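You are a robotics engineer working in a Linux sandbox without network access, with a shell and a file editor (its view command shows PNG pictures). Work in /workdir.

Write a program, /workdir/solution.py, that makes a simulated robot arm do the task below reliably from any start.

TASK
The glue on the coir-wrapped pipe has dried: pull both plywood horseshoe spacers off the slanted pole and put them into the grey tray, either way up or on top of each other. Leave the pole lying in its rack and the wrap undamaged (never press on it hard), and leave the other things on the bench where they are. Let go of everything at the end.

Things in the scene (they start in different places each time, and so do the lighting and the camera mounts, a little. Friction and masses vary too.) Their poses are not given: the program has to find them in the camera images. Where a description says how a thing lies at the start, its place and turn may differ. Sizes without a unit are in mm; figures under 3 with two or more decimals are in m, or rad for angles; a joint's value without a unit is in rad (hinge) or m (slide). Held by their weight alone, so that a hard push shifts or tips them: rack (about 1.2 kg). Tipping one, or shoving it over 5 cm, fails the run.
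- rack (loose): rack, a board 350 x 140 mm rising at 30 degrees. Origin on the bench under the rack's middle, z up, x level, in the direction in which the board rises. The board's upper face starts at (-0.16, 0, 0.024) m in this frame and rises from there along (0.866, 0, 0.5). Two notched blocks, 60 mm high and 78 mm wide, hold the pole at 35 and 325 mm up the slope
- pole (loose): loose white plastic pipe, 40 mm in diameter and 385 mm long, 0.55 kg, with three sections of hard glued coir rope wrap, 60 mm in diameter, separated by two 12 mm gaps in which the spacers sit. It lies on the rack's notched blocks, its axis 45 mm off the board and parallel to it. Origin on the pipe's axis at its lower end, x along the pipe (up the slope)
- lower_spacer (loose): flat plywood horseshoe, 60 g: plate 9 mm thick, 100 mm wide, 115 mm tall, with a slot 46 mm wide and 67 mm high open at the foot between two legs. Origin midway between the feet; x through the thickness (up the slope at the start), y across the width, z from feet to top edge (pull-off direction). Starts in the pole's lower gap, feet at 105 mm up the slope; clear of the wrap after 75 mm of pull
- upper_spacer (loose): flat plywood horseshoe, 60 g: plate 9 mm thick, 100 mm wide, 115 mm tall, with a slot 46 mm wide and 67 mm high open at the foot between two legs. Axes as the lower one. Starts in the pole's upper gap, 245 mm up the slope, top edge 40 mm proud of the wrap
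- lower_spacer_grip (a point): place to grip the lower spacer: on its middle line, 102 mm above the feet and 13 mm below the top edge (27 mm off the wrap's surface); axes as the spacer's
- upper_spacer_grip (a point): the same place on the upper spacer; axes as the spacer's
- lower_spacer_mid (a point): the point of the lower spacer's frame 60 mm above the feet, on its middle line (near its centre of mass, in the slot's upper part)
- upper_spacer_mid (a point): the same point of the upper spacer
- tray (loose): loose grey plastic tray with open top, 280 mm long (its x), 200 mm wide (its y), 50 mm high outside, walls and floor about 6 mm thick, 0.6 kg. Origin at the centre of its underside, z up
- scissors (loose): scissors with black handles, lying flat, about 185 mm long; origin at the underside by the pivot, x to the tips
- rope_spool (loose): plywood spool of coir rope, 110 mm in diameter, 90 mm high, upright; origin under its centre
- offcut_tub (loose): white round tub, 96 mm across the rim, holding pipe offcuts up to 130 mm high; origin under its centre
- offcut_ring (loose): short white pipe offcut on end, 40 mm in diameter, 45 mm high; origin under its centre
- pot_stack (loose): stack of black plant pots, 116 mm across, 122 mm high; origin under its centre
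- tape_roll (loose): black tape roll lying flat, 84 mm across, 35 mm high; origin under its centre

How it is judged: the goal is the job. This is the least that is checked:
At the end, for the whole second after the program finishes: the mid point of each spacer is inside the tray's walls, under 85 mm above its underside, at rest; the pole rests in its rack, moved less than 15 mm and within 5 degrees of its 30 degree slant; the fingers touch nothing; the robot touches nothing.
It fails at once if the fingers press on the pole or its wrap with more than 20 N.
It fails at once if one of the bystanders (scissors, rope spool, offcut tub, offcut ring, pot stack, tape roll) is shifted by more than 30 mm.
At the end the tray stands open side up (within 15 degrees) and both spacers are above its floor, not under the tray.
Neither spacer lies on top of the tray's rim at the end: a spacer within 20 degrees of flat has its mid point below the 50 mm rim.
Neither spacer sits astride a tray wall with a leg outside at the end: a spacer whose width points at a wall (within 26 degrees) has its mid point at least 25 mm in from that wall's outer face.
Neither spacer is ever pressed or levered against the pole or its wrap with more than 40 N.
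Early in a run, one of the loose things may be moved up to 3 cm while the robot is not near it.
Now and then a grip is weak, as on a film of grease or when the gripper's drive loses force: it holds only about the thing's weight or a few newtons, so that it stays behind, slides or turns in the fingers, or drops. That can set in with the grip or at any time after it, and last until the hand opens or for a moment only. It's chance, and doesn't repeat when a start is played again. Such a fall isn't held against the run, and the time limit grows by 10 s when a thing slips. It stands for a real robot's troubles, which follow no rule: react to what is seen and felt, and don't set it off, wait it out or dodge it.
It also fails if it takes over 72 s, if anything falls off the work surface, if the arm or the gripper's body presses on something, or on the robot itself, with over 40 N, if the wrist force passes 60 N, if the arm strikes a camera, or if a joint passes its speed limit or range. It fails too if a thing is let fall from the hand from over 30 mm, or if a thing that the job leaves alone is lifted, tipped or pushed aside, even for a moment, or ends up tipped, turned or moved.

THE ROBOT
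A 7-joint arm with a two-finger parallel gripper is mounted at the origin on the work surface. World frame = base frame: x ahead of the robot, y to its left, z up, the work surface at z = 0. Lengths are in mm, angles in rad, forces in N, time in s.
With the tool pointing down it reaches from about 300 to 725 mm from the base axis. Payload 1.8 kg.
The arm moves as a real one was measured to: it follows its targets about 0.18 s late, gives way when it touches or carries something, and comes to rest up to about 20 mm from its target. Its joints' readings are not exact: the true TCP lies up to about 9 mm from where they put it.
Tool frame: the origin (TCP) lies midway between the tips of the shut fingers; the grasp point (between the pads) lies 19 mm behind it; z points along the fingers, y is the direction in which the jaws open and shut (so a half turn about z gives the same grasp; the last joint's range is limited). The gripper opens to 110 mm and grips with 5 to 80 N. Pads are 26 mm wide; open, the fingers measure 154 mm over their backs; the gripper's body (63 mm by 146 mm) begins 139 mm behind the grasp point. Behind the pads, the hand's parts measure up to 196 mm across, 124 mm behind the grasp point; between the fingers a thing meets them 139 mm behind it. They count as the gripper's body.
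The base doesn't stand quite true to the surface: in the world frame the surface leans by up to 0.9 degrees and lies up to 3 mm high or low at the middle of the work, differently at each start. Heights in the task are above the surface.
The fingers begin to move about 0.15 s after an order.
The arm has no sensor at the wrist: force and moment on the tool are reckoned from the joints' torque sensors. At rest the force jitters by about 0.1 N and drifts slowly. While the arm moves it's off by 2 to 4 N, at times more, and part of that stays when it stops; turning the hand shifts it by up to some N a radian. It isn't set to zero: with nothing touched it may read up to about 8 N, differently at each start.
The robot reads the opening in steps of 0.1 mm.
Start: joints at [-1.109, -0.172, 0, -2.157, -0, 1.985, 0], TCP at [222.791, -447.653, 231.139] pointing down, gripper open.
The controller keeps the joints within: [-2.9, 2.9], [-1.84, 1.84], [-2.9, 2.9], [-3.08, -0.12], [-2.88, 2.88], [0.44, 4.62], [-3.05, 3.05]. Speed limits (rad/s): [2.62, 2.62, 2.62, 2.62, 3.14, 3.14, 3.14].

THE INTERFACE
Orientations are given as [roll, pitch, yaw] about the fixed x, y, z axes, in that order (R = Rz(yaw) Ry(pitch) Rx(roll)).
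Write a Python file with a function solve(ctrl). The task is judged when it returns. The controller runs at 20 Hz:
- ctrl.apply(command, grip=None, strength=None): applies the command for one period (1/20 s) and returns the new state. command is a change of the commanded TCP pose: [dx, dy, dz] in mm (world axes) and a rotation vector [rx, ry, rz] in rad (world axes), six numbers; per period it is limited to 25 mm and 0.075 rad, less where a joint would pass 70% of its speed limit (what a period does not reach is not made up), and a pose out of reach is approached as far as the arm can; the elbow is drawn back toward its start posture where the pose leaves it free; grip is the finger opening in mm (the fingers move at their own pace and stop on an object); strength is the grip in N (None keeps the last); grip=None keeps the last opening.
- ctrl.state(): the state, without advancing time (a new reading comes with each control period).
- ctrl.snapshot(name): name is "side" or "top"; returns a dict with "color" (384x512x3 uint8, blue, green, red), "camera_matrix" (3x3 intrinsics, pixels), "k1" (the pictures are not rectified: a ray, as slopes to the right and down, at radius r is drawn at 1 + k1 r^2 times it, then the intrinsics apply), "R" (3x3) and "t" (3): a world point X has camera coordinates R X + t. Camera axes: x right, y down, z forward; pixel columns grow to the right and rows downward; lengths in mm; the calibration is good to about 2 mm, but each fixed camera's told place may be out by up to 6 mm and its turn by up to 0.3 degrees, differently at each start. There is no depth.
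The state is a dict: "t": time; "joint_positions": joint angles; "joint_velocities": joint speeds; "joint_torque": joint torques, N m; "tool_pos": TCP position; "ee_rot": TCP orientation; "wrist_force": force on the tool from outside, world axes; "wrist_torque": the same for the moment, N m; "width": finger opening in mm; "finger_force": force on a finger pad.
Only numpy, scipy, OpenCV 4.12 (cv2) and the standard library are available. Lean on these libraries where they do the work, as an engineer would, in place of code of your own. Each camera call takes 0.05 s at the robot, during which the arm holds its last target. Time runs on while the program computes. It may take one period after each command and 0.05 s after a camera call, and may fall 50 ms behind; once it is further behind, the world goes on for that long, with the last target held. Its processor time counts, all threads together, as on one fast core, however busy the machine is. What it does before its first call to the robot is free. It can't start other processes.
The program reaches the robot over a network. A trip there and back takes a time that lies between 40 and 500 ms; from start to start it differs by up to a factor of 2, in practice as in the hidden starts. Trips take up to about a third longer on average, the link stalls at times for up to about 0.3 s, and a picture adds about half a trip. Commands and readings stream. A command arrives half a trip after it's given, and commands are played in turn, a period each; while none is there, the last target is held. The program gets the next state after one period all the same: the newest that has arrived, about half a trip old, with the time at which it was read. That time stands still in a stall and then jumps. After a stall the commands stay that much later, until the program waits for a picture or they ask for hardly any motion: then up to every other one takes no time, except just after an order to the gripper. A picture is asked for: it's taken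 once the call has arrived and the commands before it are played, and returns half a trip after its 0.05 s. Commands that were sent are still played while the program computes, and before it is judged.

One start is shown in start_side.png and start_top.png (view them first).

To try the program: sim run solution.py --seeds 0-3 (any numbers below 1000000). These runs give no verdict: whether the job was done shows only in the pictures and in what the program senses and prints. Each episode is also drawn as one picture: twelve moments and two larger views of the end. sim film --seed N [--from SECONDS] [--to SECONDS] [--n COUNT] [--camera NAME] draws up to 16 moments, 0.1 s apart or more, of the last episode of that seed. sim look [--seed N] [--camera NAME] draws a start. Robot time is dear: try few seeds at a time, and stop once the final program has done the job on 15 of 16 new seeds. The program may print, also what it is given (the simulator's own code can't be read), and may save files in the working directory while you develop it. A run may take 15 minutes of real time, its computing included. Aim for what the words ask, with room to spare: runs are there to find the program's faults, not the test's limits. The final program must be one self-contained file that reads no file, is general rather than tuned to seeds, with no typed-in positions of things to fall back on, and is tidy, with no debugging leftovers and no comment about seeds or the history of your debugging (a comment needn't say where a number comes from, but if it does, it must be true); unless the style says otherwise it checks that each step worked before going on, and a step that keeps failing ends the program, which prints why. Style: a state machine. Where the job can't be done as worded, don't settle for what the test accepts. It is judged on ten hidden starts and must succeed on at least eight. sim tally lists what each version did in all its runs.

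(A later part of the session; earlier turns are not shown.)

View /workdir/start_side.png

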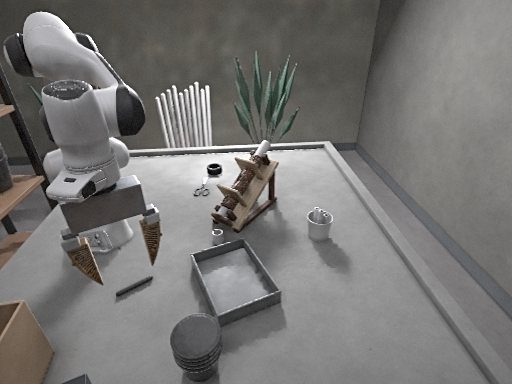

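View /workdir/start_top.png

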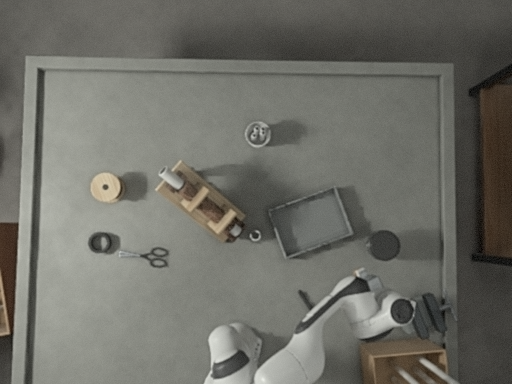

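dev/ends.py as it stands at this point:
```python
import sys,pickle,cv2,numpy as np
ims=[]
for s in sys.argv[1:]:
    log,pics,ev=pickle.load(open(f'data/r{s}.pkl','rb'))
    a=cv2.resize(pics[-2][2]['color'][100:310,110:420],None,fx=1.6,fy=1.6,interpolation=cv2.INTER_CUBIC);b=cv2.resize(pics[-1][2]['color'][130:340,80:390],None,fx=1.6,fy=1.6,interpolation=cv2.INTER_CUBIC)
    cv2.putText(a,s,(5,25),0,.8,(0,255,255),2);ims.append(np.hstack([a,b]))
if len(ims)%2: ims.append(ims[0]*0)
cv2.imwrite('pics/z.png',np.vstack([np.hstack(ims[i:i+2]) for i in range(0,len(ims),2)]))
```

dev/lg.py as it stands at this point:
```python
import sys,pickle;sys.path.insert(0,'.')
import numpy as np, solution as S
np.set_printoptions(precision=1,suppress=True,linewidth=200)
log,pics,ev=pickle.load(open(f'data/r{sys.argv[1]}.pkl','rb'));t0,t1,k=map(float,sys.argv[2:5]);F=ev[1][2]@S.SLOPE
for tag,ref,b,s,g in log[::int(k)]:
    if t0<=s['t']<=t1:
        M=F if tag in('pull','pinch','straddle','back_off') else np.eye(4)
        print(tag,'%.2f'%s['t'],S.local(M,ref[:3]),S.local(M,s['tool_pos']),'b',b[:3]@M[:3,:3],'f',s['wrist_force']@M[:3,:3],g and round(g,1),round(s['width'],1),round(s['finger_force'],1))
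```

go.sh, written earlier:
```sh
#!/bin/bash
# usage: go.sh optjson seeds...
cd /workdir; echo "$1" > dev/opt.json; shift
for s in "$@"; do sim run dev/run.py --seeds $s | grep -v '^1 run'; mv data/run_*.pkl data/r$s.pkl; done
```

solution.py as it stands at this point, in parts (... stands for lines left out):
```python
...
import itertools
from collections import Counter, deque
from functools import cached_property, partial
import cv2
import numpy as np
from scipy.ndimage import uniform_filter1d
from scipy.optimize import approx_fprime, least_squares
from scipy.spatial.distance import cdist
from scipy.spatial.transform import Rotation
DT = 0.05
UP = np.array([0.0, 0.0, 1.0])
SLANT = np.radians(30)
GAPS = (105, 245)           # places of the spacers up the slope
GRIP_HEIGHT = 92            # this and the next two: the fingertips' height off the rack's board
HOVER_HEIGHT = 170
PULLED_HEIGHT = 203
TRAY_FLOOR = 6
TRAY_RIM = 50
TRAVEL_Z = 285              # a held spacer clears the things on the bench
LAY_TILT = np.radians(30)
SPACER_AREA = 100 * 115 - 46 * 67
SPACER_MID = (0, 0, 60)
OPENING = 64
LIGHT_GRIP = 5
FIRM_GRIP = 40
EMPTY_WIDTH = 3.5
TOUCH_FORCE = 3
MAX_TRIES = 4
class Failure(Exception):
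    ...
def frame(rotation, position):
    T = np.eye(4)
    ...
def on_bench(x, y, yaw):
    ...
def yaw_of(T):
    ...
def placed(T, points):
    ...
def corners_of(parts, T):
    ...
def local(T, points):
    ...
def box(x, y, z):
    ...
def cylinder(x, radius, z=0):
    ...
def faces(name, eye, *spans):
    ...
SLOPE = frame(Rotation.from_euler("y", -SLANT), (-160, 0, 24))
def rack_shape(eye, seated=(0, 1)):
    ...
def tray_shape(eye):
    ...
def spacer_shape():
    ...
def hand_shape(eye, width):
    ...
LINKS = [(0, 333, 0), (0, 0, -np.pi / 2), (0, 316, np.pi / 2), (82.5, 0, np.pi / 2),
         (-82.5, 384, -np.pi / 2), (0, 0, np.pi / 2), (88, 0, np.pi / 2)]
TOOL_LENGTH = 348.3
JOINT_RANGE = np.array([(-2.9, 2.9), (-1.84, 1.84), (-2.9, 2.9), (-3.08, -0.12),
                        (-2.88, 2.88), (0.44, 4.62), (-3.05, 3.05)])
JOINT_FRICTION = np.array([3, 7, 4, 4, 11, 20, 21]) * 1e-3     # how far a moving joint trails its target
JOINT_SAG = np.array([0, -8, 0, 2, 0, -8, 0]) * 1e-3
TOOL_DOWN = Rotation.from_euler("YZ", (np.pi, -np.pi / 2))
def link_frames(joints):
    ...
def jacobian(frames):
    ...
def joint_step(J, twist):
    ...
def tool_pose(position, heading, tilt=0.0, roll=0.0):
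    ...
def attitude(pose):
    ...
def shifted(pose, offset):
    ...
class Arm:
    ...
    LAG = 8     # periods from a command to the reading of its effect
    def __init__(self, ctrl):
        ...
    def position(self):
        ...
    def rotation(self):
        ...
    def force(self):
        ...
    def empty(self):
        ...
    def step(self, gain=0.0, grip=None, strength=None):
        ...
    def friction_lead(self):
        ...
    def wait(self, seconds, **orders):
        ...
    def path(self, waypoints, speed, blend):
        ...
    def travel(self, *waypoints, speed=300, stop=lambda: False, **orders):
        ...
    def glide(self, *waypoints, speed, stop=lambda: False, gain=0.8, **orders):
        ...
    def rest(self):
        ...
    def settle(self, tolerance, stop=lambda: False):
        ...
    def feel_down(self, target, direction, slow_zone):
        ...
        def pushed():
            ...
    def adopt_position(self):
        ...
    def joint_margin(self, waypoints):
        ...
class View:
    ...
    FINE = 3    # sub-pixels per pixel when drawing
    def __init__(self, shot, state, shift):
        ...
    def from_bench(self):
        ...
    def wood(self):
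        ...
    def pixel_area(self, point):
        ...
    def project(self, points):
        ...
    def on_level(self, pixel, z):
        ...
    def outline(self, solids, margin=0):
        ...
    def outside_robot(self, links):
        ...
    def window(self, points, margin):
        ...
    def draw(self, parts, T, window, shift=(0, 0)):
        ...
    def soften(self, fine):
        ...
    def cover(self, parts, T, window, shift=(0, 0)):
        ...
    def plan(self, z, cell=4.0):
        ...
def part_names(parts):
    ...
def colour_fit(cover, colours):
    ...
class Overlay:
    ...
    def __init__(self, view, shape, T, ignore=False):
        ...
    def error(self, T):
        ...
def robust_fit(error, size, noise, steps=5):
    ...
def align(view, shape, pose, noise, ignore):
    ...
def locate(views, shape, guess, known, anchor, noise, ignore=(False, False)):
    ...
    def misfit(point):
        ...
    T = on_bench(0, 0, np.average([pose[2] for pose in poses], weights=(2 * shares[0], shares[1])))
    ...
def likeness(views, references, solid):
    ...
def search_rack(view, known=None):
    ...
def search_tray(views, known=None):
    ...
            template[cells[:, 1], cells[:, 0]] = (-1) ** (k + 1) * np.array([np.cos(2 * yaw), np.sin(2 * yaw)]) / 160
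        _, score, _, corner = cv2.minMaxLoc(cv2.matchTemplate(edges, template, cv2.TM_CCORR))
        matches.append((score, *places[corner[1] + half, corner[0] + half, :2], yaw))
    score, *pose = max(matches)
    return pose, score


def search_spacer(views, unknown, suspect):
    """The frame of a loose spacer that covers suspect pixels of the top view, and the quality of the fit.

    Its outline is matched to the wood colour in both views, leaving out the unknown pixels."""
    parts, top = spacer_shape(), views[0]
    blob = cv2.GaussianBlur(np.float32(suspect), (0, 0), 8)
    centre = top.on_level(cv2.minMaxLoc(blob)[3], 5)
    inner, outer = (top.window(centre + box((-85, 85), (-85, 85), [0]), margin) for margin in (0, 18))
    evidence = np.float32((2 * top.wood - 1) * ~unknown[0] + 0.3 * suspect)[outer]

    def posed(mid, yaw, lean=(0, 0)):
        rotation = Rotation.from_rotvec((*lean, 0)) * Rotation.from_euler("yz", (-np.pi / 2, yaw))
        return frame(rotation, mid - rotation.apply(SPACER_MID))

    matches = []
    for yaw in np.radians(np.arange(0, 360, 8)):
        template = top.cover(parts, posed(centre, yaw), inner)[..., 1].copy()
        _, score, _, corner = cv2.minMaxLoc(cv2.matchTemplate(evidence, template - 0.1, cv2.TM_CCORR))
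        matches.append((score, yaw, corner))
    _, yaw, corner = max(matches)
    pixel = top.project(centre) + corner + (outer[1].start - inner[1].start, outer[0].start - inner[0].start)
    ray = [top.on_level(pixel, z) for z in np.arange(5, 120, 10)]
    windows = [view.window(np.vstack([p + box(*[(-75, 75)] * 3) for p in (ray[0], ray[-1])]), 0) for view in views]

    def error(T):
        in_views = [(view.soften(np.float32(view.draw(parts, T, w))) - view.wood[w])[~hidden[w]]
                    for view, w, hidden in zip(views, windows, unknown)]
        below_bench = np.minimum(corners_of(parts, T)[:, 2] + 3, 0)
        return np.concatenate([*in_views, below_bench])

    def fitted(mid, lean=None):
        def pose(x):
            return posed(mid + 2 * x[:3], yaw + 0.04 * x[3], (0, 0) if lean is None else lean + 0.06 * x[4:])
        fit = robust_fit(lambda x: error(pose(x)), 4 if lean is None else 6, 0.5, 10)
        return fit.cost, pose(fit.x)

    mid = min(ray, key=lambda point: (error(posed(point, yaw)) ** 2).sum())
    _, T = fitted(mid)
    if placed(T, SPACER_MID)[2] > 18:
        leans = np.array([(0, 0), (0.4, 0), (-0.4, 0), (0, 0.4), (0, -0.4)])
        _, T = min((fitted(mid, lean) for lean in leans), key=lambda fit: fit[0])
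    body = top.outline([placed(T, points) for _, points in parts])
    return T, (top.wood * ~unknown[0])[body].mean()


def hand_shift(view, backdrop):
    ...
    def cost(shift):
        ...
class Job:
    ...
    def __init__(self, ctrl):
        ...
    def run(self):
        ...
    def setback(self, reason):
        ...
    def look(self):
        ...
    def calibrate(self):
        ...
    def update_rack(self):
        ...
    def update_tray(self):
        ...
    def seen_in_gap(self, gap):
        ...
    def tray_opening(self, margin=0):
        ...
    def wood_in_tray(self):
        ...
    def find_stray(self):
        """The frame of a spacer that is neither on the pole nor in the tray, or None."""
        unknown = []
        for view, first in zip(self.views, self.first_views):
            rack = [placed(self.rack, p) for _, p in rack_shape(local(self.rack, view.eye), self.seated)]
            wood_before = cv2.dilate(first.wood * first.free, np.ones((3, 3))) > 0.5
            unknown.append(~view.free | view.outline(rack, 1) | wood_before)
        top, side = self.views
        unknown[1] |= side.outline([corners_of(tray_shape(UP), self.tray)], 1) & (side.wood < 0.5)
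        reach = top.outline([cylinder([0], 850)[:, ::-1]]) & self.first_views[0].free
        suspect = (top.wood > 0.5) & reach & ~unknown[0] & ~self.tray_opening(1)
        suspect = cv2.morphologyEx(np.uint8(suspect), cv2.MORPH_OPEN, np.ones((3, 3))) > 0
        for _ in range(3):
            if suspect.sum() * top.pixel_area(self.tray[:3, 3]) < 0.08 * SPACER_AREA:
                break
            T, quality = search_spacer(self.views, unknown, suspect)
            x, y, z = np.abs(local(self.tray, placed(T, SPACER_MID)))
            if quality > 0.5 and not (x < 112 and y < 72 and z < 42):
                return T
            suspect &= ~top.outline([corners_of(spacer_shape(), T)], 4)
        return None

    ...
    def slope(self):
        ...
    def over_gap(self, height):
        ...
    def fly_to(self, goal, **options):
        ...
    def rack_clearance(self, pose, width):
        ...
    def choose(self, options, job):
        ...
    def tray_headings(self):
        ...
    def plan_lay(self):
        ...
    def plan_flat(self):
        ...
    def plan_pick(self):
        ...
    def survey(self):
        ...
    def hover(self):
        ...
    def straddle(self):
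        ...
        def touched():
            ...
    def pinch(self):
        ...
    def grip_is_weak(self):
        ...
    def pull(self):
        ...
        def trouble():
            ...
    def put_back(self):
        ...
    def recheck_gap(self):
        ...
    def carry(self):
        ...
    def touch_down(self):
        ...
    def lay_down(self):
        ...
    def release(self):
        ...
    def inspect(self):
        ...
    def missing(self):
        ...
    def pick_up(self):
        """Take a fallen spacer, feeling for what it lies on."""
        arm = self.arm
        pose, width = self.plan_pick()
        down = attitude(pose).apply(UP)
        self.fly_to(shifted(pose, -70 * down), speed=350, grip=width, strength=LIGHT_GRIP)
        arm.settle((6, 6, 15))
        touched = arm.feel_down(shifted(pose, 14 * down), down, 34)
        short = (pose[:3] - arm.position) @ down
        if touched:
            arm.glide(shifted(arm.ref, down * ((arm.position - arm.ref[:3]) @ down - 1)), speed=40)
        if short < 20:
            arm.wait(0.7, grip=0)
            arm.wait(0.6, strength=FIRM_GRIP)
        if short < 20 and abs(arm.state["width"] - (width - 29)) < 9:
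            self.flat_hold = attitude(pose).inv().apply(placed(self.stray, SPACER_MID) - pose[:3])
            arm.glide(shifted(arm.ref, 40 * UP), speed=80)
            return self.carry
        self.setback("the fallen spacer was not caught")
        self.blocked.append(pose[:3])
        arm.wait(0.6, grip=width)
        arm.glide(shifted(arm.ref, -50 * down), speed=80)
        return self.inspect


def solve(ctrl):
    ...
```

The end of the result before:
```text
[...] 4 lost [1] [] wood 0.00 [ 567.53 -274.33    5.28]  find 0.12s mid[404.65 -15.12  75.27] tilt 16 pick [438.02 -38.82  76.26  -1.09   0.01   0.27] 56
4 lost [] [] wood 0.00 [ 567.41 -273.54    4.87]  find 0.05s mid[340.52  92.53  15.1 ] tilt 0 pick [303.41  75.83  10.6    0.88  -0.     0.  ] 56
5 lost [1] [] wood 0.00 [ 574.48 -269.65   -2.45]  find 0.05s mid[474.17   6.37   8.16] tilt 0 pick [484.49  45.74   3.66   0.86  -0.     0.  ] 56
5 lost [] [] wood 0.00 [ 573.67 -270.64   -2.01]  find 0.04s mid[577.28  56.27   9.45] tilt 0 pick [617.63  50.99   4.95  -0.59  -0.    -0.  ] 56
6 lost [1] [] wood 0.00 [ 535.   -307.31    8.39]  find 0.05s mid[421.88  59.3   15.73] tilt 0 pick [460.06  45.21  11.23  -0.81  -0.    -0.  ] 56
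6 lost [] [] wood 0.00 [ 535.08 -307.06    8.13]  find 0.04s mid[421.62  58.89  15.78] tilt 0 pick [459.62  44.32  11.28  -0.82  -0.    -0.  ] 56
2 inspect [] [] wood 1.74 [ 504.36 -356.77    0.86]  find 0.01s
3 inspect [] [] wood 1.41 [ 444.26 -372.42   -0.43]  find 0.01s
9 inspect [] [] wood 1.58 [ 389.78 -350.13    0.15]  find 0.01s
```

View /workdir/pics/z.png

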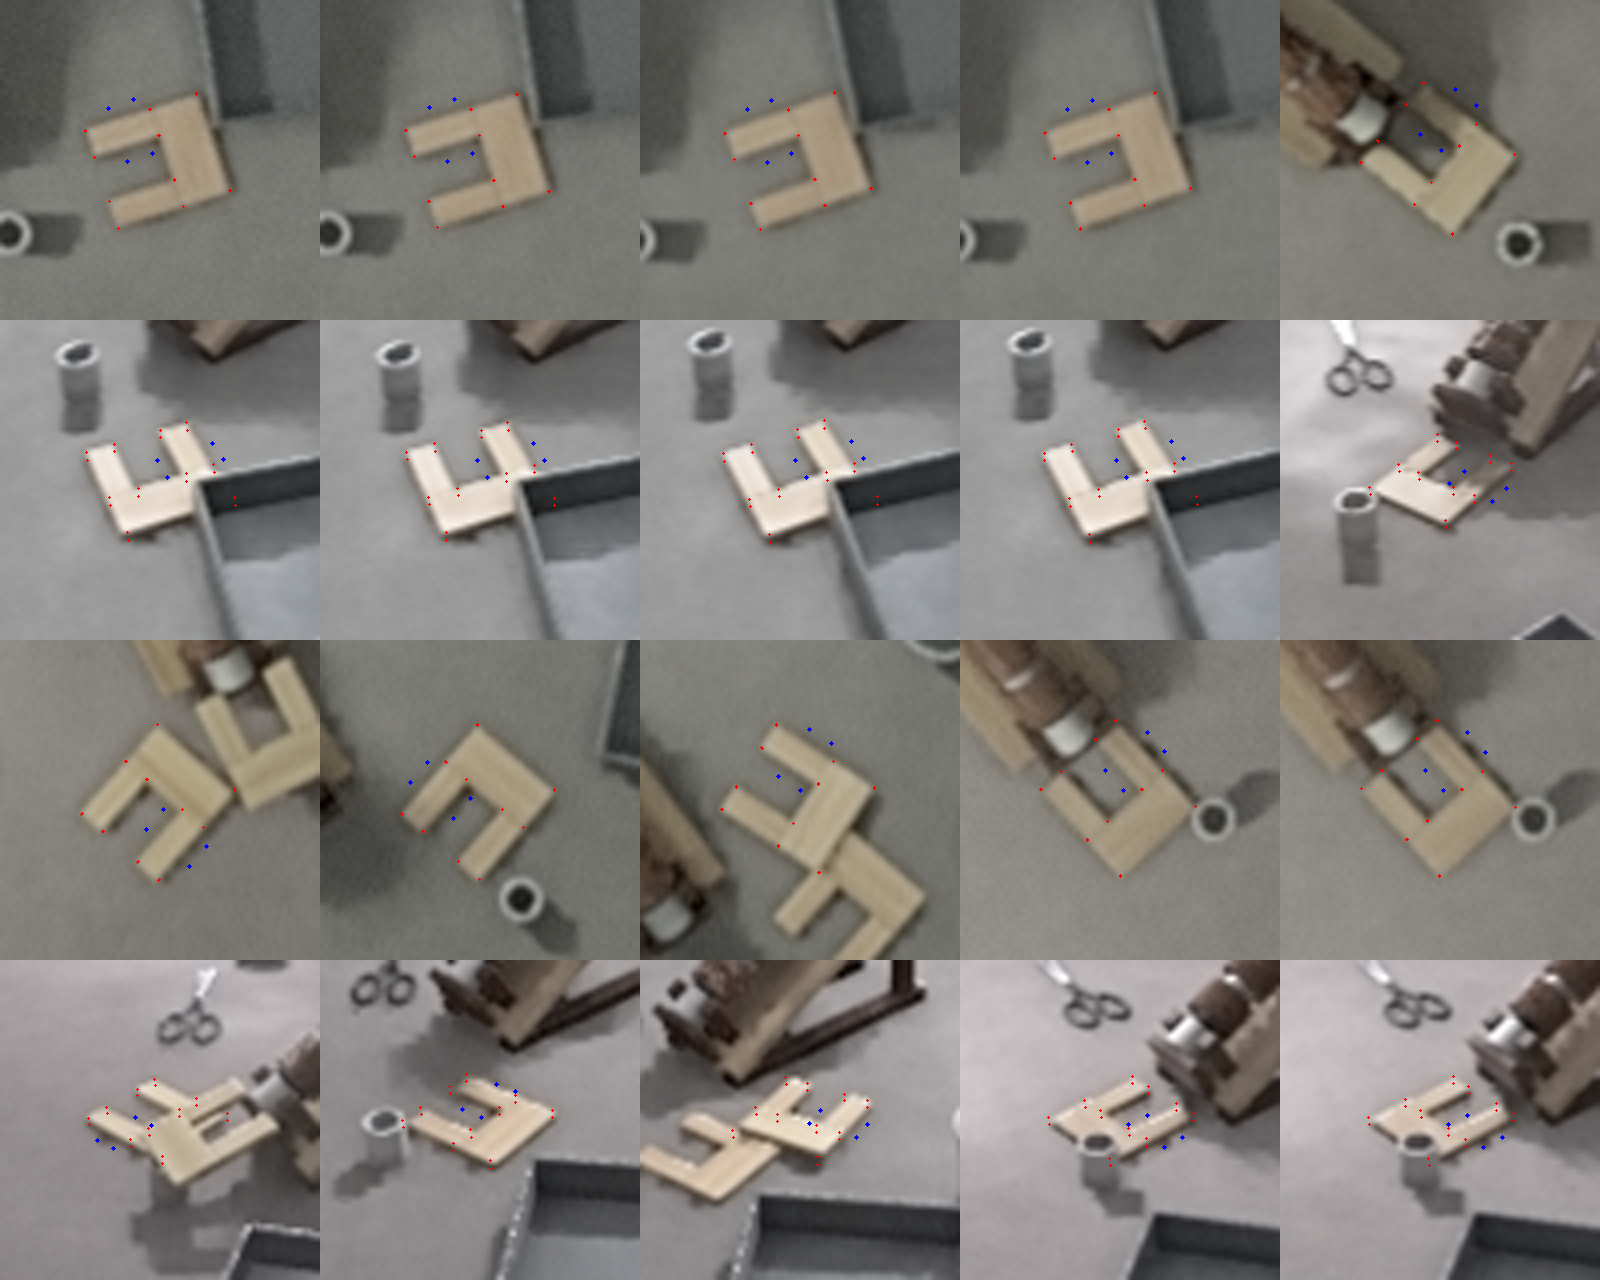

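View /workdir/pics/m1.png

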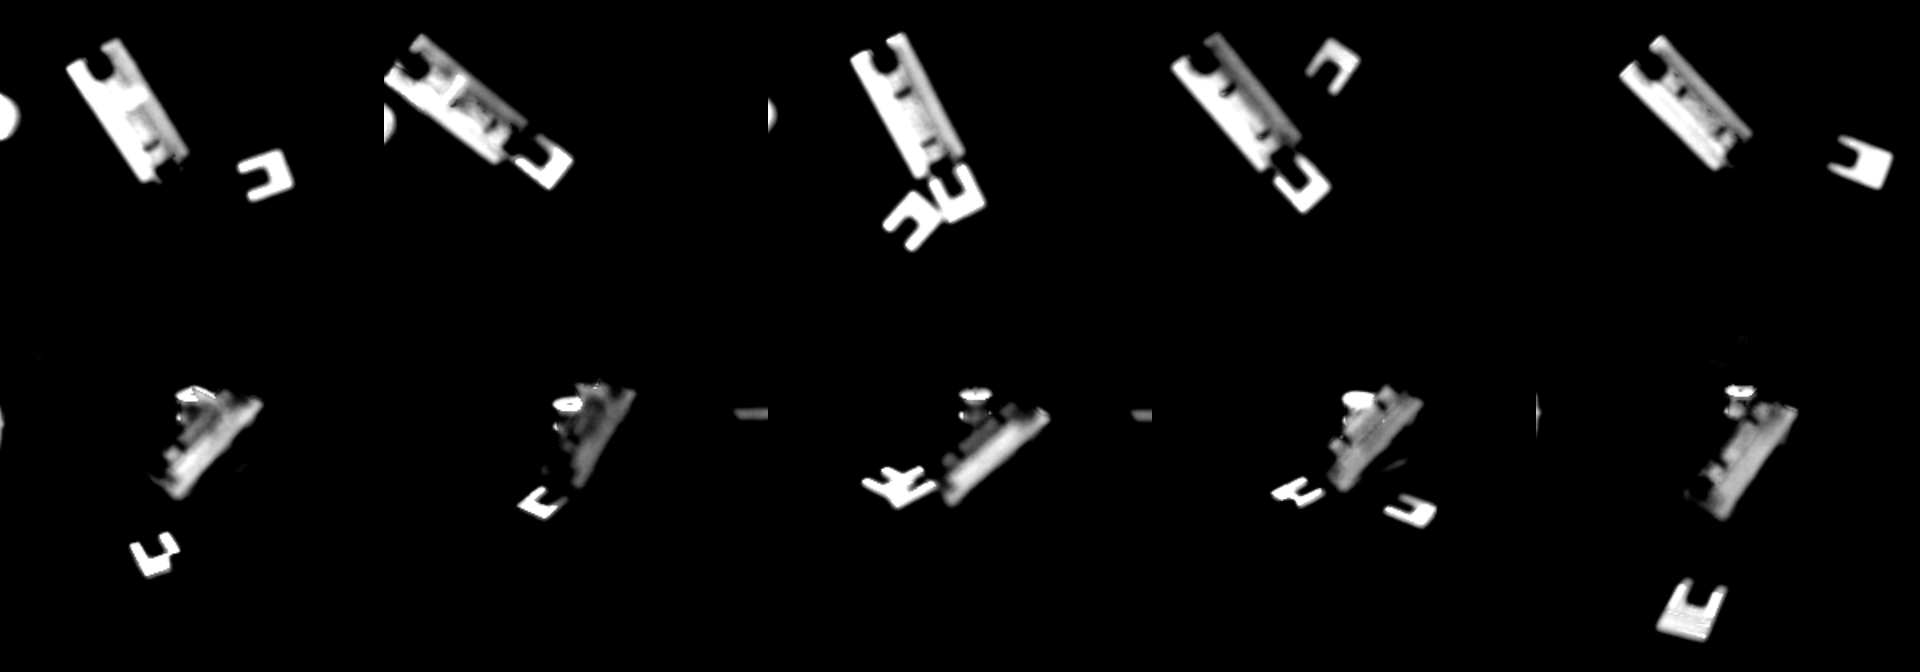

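```bash
cd /workdir; python3 - <<'E'
s=open('solution.py').read()
def rep(a,b):
    global s
    assert s.count(a)==1,(a,s.count(a))
    s=s.replace(a,b)
rep("def search_spacer(views, unknown, suspect):","def search_spacer(views, unknown, suspect, bench_z):")
rep("cv2.minMaxLoc(blob)[3], 5)","cv2.minMaxLoc(blob)[3], bench_z)")
rep("top.on_level(pixel, z) for z","top.on_level(pixel, bench_z + z) for z")
rep("[:, 2] + 3, 0)","[:, 2] - bench_z + 3, 0)")
rep("[2] > 18:","[2] > bench_z + 18:")
rep("search_spacer(self.views, unknown, suspect)","search_spacer(self.views, unknown, suspect, self.rack[2, 3])")
rep("shifted(pose, 14 * down), down, 34)","shifted(pose, 17 * down), down, 36)")
open('solution.py','w').write(s)
E
dev/go.sh '{"drop":[["carry",1,12],["pull",2,6]]}' 7;dev/go.sh '{"drop":[["carry",1,3]]}' 8;dev/go.sh '{"drop":[["carry",2,27]]}' 11; python3 dev/ends.py 7 8 11
```

View /workdir/pics/z.png

```text
seed 7: ran (66.01 s, 2.39 s of it while the program computed)
  peaks (forces smoothed over 0.04 s; joint_speed as a share of its limit): {'wrist_N': 8.39, 'joint_speed': 0.39}
  printed:
    14.6 s: the spacer fell from the fingers
    44.4 s: the grip is weak
    both spacers are in the tray
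    survey 1.2 rack[581.1 134.8   3.3] 33.6 tray[ 631.4 -302.5    6.1] sh[0. 0. 0. 0.]
    hover 6.2 rack[587.5 134.9   0.4] 33.8 tray[ 631.4 -302.5    6.1] sh[ 0.   1.2 -2.2 -0.5]
    straddle 9.2 at[103.1  -2.5  96.4] f[-0.6 -1.4 -0.1][1.1 0.4 1.5] w63.9 ff0
    pinch 11.2 at[106.4  -1.4  95.6] f[-0.4  0.2 -0.7][0.4 1.8 3.5] w6.8 ff40
    pull 13.7 at[104.5   0.5 177.1] f[-0.2 -3.2 -7.3][3.2 0.2 0.9] w6.8 ff40
    carry 14.6
    inspect 18.0 seated[1] del0 wood0.00 stray (array([ 448.9, -169.7,    5.3]), np.float64(1.0))
    pick_up 26.2 w24.4 zmin2.5 ref[ 476.8 -140.1   43.5    0.4   -0.     0. ]
    carry 29.6
    touch_down 32.6 at[36.7 18.1  6.1] ang[0.2 0. ] q[-0.4  0.7 -0.  -1.5  0.   2.2  1. ]
    release 34.6
    hover 39.1 rack[587.3 135.1   0.1] 33.7 tray[ 623.5 -310.9    4.2] sh[ 0.   1.2 -2.2 -0.5]
    straddle 41.9 at[243.9  -0.3  94.1] f[-1.7 -0.7 -0.6][-0.3  0.8  1.3] w63.9 ff0
    pinch 44.3 at[246.6   0.3  94.4] f[-0.7  0.1 -1.9][1.8 0.9 0.5] w8.7 ff5
    pull 44.4 at[246.7   0.3  94.5] f[ 0. -0.  0.][ 0. -0.  0.] w8.7 ff5
    put_back 45.7
    straddle 47.2 at[243.7  -1.3  92. ] f[-0.1 -0.5 -0.2][0.2 0.2 0. ] w36.0 ff0
    pinch 49.1 at[246.1  -0.9  90.9] f[-0.2 -0.2 -3.4][ 2.7  0.5 -0.1] w7.0 ff40
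    pull 51.6 at[243.7  -1.4 186.8] f[-1.6 -1.5 -2. ][1.  1.  2.3] w7.0 ff40
    carry 54.7
    touch_down 58.3 at[18.4 -1.7 74.8] ang[0.2 0.5] q[-0.6  0.4  0.1 -2.   0.8  2.7  0.2]
    lay_down 60.9
    inspect 64.6 seated[] del2 wood1.69 stray None
seed 7 drawn, picture: /workdir/pics/film_24_7.png
seed 8: ran (66.11 s, 2.28 s of it while the program computed)
  peaks (forces smoothed over 0.04 s; joint_speed as a share of its limit): {'wrist_N': 10.13, 'joint_speed': 0.46}
  printed:
    12.1 s: the grip is weak
    17.4 s: the grip is weak
    23.9 s: the spacer slipped from the fingers
    35.3 s: the spacer fell from the fingers
    59.5 s: cannot see the rack
    61.1 s: cannot see the rack
    62.6 s: cannot see the rack
    survey 1.1 rack[604.3 238.4  -5.4] 53.0 tray[ 515.4 -393.9   -0.3] sh[0. 0. 0. 0.]
    hover 6.5 rack[609.1 238.8  -6.8] 53.1 tray[ 515.4 -393.9   -0.3] sh[ 0.2  1.  -1.5 -0.2]
    straddle 9.6 at[103.1   1.4  95.4] f[-0.9 -0.4 -0.8][0.6 0.9 1.4] w63.9 ff0
    pinch 12.0 at[105.9   1.3  95.2] f[-0.4 -0.6 -1.7][1.4 0.1 0.9] w8.7 ff5
    pull 12.1 at[105.9   1.3  95.2] f[-0.   0.1 -0. ][-0.   0.1 -0. ] w8.7 ff5
    put_back 13.4
    straddle 14.9 at[103.7  -0.6  93.1] f[-0.  -0.1 -0.3][0.5 0.3 0.1] w36.0 ff0
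    pinch 17.4 at[105.7  -1.   92.4] f[-0.6 -1.  -2.3][ 2. -0.  1.] w8.8 ff4
    pull 17.4 at[105.7  -0.9  92.3] f[-0. -0.  0.][-0. -0.  0.] w8.8 ff4
    put_back 18.8
    straddle 20.1 at[104.9  -0.8  91.7] f[-0.1 -0.  -0. ][0.1 0.2 0.2] w36.0 ff0
    pinch 22.6 at[105.8  -0.8  91.6] f[-0.2 -0.1 -0.3][1.7 0.7 1. ] w9.0 ff1
    pull 23.9 at[105.7  -4.5 127.4] f[-0.9 -0.  -1.1][1.8 1.1 0.1] w3.0 ff0
    recheck_gap 27.6
    straddle 30.4 at[103.9   0.   95.6] f[-1.2 -0.1  0.2][0.3 1.  1.4] w63.9 ff0
    pinch 32.3 at[106.    1.2  95.3] f[-1.  -0.4 -0.2][-0.2  0.1  0.4] w6.8 ff40
    pull 34.8 at[107.7  -1.  190.3] f[-0.1 -0.7 -3. ][2.5 1.  0. ] w6.8 ff40
    carry 35.3
    inspect 38.6 seated[1] del0 wood0.00 stray (array([472.5,   4.8,  -2.1]), np.float64(1.0))
    pick_up 46.9 w22.0 zmin1.6 ref[512.9  -0.7  43.2  -0.6  -0.   -0. ]
    carry 50.9
    touch_down 53.7 at[37.  17.8 10.6] ang[ 0.7 -0. ] q[-0.5  0.5 -0.  -1.8  0.   2.3  0.3]
    release 55.8
    hover 60.1 rack[609.8 239.2  -7.1] 53.1 tray[ 534.9 -390.2   -0.1] sh[ 0.2  1.  -1.5 -0.2]
    hover 61.7 rack[609.8 239.2  -7.1] 53.1 tray[ 534.9 -390.2   -0.1] sh[ 0.2  1.  -1.5 -0.2]
    hover 63.1 rack[609.8 239.2  -7.1] 53.1 tray[ 534.9 -390.2   -0.1] sh[ 0.2  1.  -1.5 -0.2]
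    FAIL cannot see the rack, 4 times
seed 8 drawn, picture: /workdir/pics/film_25_8.png
seed 11: ran (60.24 s, 2.21 s of it while the program computed)
  peaks (forces smoothed over 0.04 s; joint_speed as a share of its limit): {'wrist_N': 8.6, 'joint_speed': 0.33}
  printed:
    35.7 s: the spacer fell from the fingers
    both spacers are in the tray
    survey 1.2 rack[661.1  27.4  -1.2] 27.3 tray[ 448.1 -391.     2.6] sh[0. 0. 0. 0.]
    hover 6.2 rack[669.1  25.3  -3.9] 27.1 tray[ 448.1 -391.     2.6] sh[-0.2  3.8 -1.  -1.2]
    straddle 9.0 at[104.3   0.4  95.3] f[-0.8 -1.4 -0.9][0.  1.1 0.4] w63.9 ff0
    pinch 11.0 at[106.    0.4  95.6] f[-0.9  0.2 -0.2][-0.4  0.8  0.5] w6.8 ff40
    pull 13.5 at[106.7   0.2 185.2] f[-0.2 -0.6 -3.1][2.2 1.5 0.1] w6.8 ff40
    carry 16.2
    touch_down 19.4 at[-38.5   0.8  81.2] ang[-0.1  0.5] q[-0.7  0.1 -0.1 -2.4  1.   2.8  0. ]
    lay_down 22.1
    hover 26.9 rack[669.5  24.5  -3.6] 27.0 tray[ 447.8 -373.5    7.3] sh[-0.2  3.8 -1.  -1.2]
    straddle 29.6 at[245.5  -0.3  94.6] f[-0.6 -0.5 -0.3][0.5 2.6 1.7] w63.9 ff0
    pinch 31.6 at[246.8  -0.5  95. ] f[-0.4 -0.2 -0.6][0.7 0.6 0.4] w6.8 ff40
    pull 34.1 at[246.9  -4.4 190.3] f[-0.9 -1.9 -3.5][2.1 0.6 0.1] w6.8 ff40
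    carry 35.7
    inspect 38.8 seated[] del1 wood1.12 stray (array([ 575.8, -171. ,    1.4]), np.float64(1.0))
    pick_up 47.0 w24.4 zmin1.5 ref[ 544.4 -196.9   42.7    0.2   -0.     0. ]
    carry 50.4
    touch_down 53.1 at[34.9 17.5 14. ] ang[-0.1  0. ] q[-0.7  0.3 -0.  -2.2  0.   2.5  0.9]
    release 55.1
    inspect 58.8 seated[] del2 wood1.78 stray None
seed 11 drawn, picture: /workdir/pics/film_26_11.png
```

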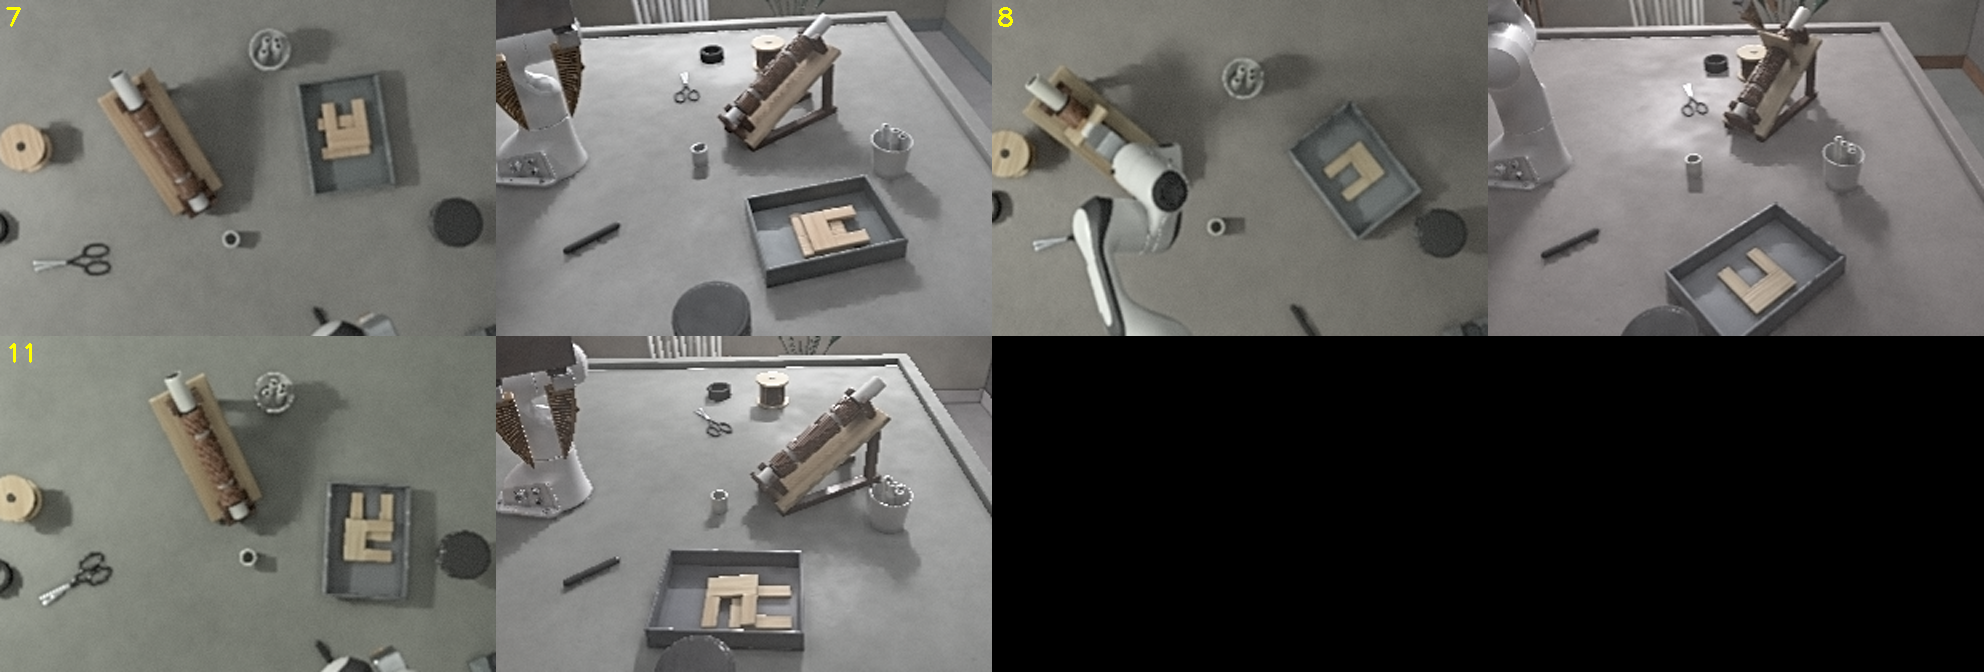

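```bash
cd /workdir; python3 dev/lg.py 8 10.5 24.5 3 | awk '{print $1,$2,$(NF-2),$(NF-1),$NF}' | column -c 200; echo; python3 dev/lg.py 7 43 49 3 | awk '{print $1,$2,$(NF-2),$(NF-1),$NF}'| column -c 200; python3 dev/lg.py 7 9 13.8 2
```

```text

pinch 9.26 [105.   0.  92.] [104.8  -1.   95.6] b [ 1.1 -1.  -1. ] f [-1.4 -3.1  2. ] 30 63.9 0.0
pinch 9.36 [105.   0.  92.] [104.8  -1.   95.6] b [ 1.1 -1.  -1. ] f [-1.4 -3.1  1.9] 30 63.9 0.0
pinch 9.45 [105.   0.  92.] [104.8  -1.   95.6] b [ 1.1 -1.  -1. ] f [-1.5 -3.   2. ] 30.0 63.9 0.0
pinch 9.56 [105.   0.  92.] [105.   -1.   95.7] b [ 1.1 -1.  -1. ] f [-1.4 -2.8  2. ] 27.0 40.0 0.0
pinch 9.65 [105.   0.  92.] [105.2  -1.   95.7] b [ 1.1 -1.  -1. ] f [-1.3 -2.8  2.2] 24.0 31.5 0.0
pinch 9.76 [105.   0.  92.] [105.3  -1.   95.7] b [ 1.1 -1.  -1. ] f [-1.4 -2.8  2.2] 21.0 29.4 0.0
pinch 9.86 [105.   0.  92.] [105.4  -1.1  95.7] b [ 1.1 -1.  -1. ] f [-1.4 -2.8  2.2] 18.0 26.5 0.0
pinch 9.96 [105.   0.  92.] [105.5  -1.1  95.7] b [ 1.1 -1.  -1. ] f [-1.3 -2.9  2.2] 15.0 23.6 0.0
pinch 10.05 [105.   0.  92.] [105.6  -1.2  95.7] b [ 1.1 -1.  -1. ] f [-1.2 -2.9  2.2] 12.0 20.9 0.0
pinch 10.16 [105.   0.  92.] [105.7  -1.2  95.7] b [ 1.1 -1.  -1. ] f [-1.3 -2.7  2.1] 9.0 17.7 0.0
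pinch 10.26 [105.   0.  92.] [105.8  -1.2  95.7] b [ 1.1 -1.  -1. ] f [-1.4 -2.7  2. ] 6.0 14.6 0.0
pinch 10.35 [105.   0.  92.] [105.9  -1.3  95.7] b [ 1.1 -1.  -1. ] f [-1.4 -2.7  2. ] 3.0 11.9 0.0
pinch 10.46 [105.   0.  92.] [105.9  -1.3  95.7] b [ 1.1 -1.  -1. ] f [-1.6 -2.6  2.7] 0 8.7 4.5
pinch 10.56 [105.   0.  92.] [106.   -1.3  95.7] b [ 1.1 -1.  -1. ] f [-1.5 -2.3  3. ] 0 8.7 5.0
pinch 10.66 [105.   0.  92.] [106.   -1.3  95.7] b [ 1.1 -1.  -1. ] f [-1.5 -2.2  3.4] 0 8.7 5.0
pinch 10.76 [105.   0.  92.] [106.1  -1.3  95.7] b [ 1.1 -1.  -1. ] f [-1.7 -2.1  3.9] 0 8.7 5.0
pinch 10.85 [105.   0.  92.] [106.1  -1.4  95.6] b [ 1.1 -1.  -1. ] f [-0.9 -2.2  3.5] 0 6.8 40.0
pinch 10.95 [105.   0.  92.] [106.4  -1.4  95.7] b [ 1.1 -1.  -1. ] f [-1.4 -2.   4.2] 0 6.8 40.0
pinch 11.06 [105.   0.  92.] [106.3  -1.4  95.6] b [ 1.1 -1.  -1. ] f [-1.6 -1.6  5.8] 0 6.8 40.0
pinch 11.16 [105.   0.  92.] [106.4  -1.4  95.6] b [ 1.1 -1.  -1. ] f [-1.6 -1.5  6.1] 0 6.8 40.0
pull 11.26 [106.4  -1.4  96.1] [106.4  -1.4  95.6] b [-0.2  0.4 -4.7] f [-1.8 -1.5  6.6] None 6.8 40.0
pull 11.36 [106.4  -1.4  98.6] [106.4  -1.4  95.6] b [-0.2  0.4 -4.7] f [-1.8 -1.4  6.9] None 6.8 40.0
pull 11.37 [106.4  -1.4 103.1] [106.4  -1.4  95.6] b [-0.2  0.4 -4.7] f [-1.8 -1.4  6.9] None 6.8 40.0
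pull 11.37 [106.4  -1.4 108.1] [106.4  -1.4  95.6] b [-0.2  0.4 -4.7] f [-1.8 -1.4  6.9] None 6.8 40.0
pull 11.66 [106.4  -1.4 113.1] [106.2  -1.4  95.6] b [-0.2  0.4 -4.7] f [ 0.1 -3.6  2.9] None 6.8 40.0
pull 11.76 [106.4  -1.4 118.1] [106.2  -1.4  95.6] b [-0.2  0.4 -4.7] f [ 0.3 -3.9  2.4] None 6.8 40.0
pull 11.84 [106.4  -1.4 123.1] [106.1  -1.4  95.7] b [-0.2  0.4 -4.7] f [ 0.9 -3.5  0.9] None 6.8 40.0
pull 11.93 [106.4  -1.4 128.1] [106.   -1.2  96. ] b [-0.2  0.4 -4.7] f [ 1.6 -3.9 -1.3] None 7.0 40.0
pull 12.06 [106.4  -1.4 133.1] [106.7   0.2  98.2] b [-0.2  0.3 -4.7] f [-0.1 -4.4 -0.2] None 6.8 40.0
pull 12.16 [106.4  -1.4 138.1] [107.    1.8 101.5] b [-0.2  0.2 -4.7] f [ 0.2 -4.3 -0.8] None 6.8 40.0
pull 12.25 [106.4  -1.4 143.1] [107.2   2.1 105.7] b [-0.3 -0.1 -4.7] f [ 0.3 -4.7 -0.7] None 6.8 40.0
pull 12.35 [106.4  -1.4 148.1] [107.2   1.9 110.9] b [-0.3 -0.4 -4.7] f [-0.5 -4.1 -0.1] None 6.8 40.0
pull 12.46 [106.4  -1.4 153.1] [107.3   1.7 116.8] b [-0.4 -0.6 -4.7] f [-1.1 -3.7  0.7] None 6.8 40.0
pull 12.56 [106.4  -1.4 158.1] [107.3   1.5 122.1] b [-0.5 -0.9 -4.7] f [-1.1 -3.   0.5] None 6.8 40.0
pull 12.66 [106.4  -1.4 163.1] [107.3   1.4 127.2] b [-0.6 -1.1 -4.7] f [ 0.  -2.5  0.2] None 6.8 40.0
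pull 12.76 [106.4  -1.4 168.1] [107.1   1.3 132.3] b [-0.6 -1.3 -4.7] f [ 0.5 -2.1  0.5] None 6.8 40.0
pull 12.85 [106.4  -1.4 173.1] [107.    1.1 136.9] b [-0.7 -1.5 -4.7] f [ 0.2 -2.5 -0.2] None 6.8 40.0
pull 12.95 [106.4  -1.4 178.1] [106.9   1.  141.9] b [-0.7 -1.7 -4.7] f [ 0.1 -2.   0.5] None 6.8 40.0
pull 13.05 [106.4  -1.4 183.1] [106.7   1.2 146.8] b [-0.8 -1.9 -4.7] f [-0.1 -1.7  0.6] None 6.8 40.0
pull 13.16 [106.4  -1.4 188.1] [106.6   1.3 152.2] b [-0.8 -2.1 -4.7] f [ 0.  -1.9  1.1] None 6.8 40.0
pull 13.25 [106.4  -1.4 193.1] [106.4   1.3 156.8] b [-0.8 -2.3 -4.7] f [-0.  -2.3  0.7] None 6.8 40.0
pull 13.36 [106.4  -1.4 198.1] [106.    1.2 162.2] b [-0.8 -2.6 -4.7] f [-0.6 -2.3  1. ] None 6.8 40.0
pull 13.46 [106.4  -1.4 202.8] [105.2   1.2 167.1] b [-0.8 -2.8 -4.7] f [-0.5 -2.5  1.5] None 6.8 40.0
pull 13.56 [106.4  -1.4 205.7] [104.6   0.9 172. ] b [-0.7 -3.  -4.7] f [-0.8 -3.   1.4] None 6.8 40.0
pull 13.66 [106.4  -1.4 206.6] [104.5   0.5 177.1] b [-0.5 -3.1 -4.7] f [-0.9 -2.6  1.5] None 6.8 40.0
carry 13.76 [446.6  37.7 256.8] [454.   45.8 234.6] b [ 3.  -1.4 -3.9] f [-0.1 -3.3  0.4] None 6.8 40.0
bash: column: command not found
bash: column: command not found
```

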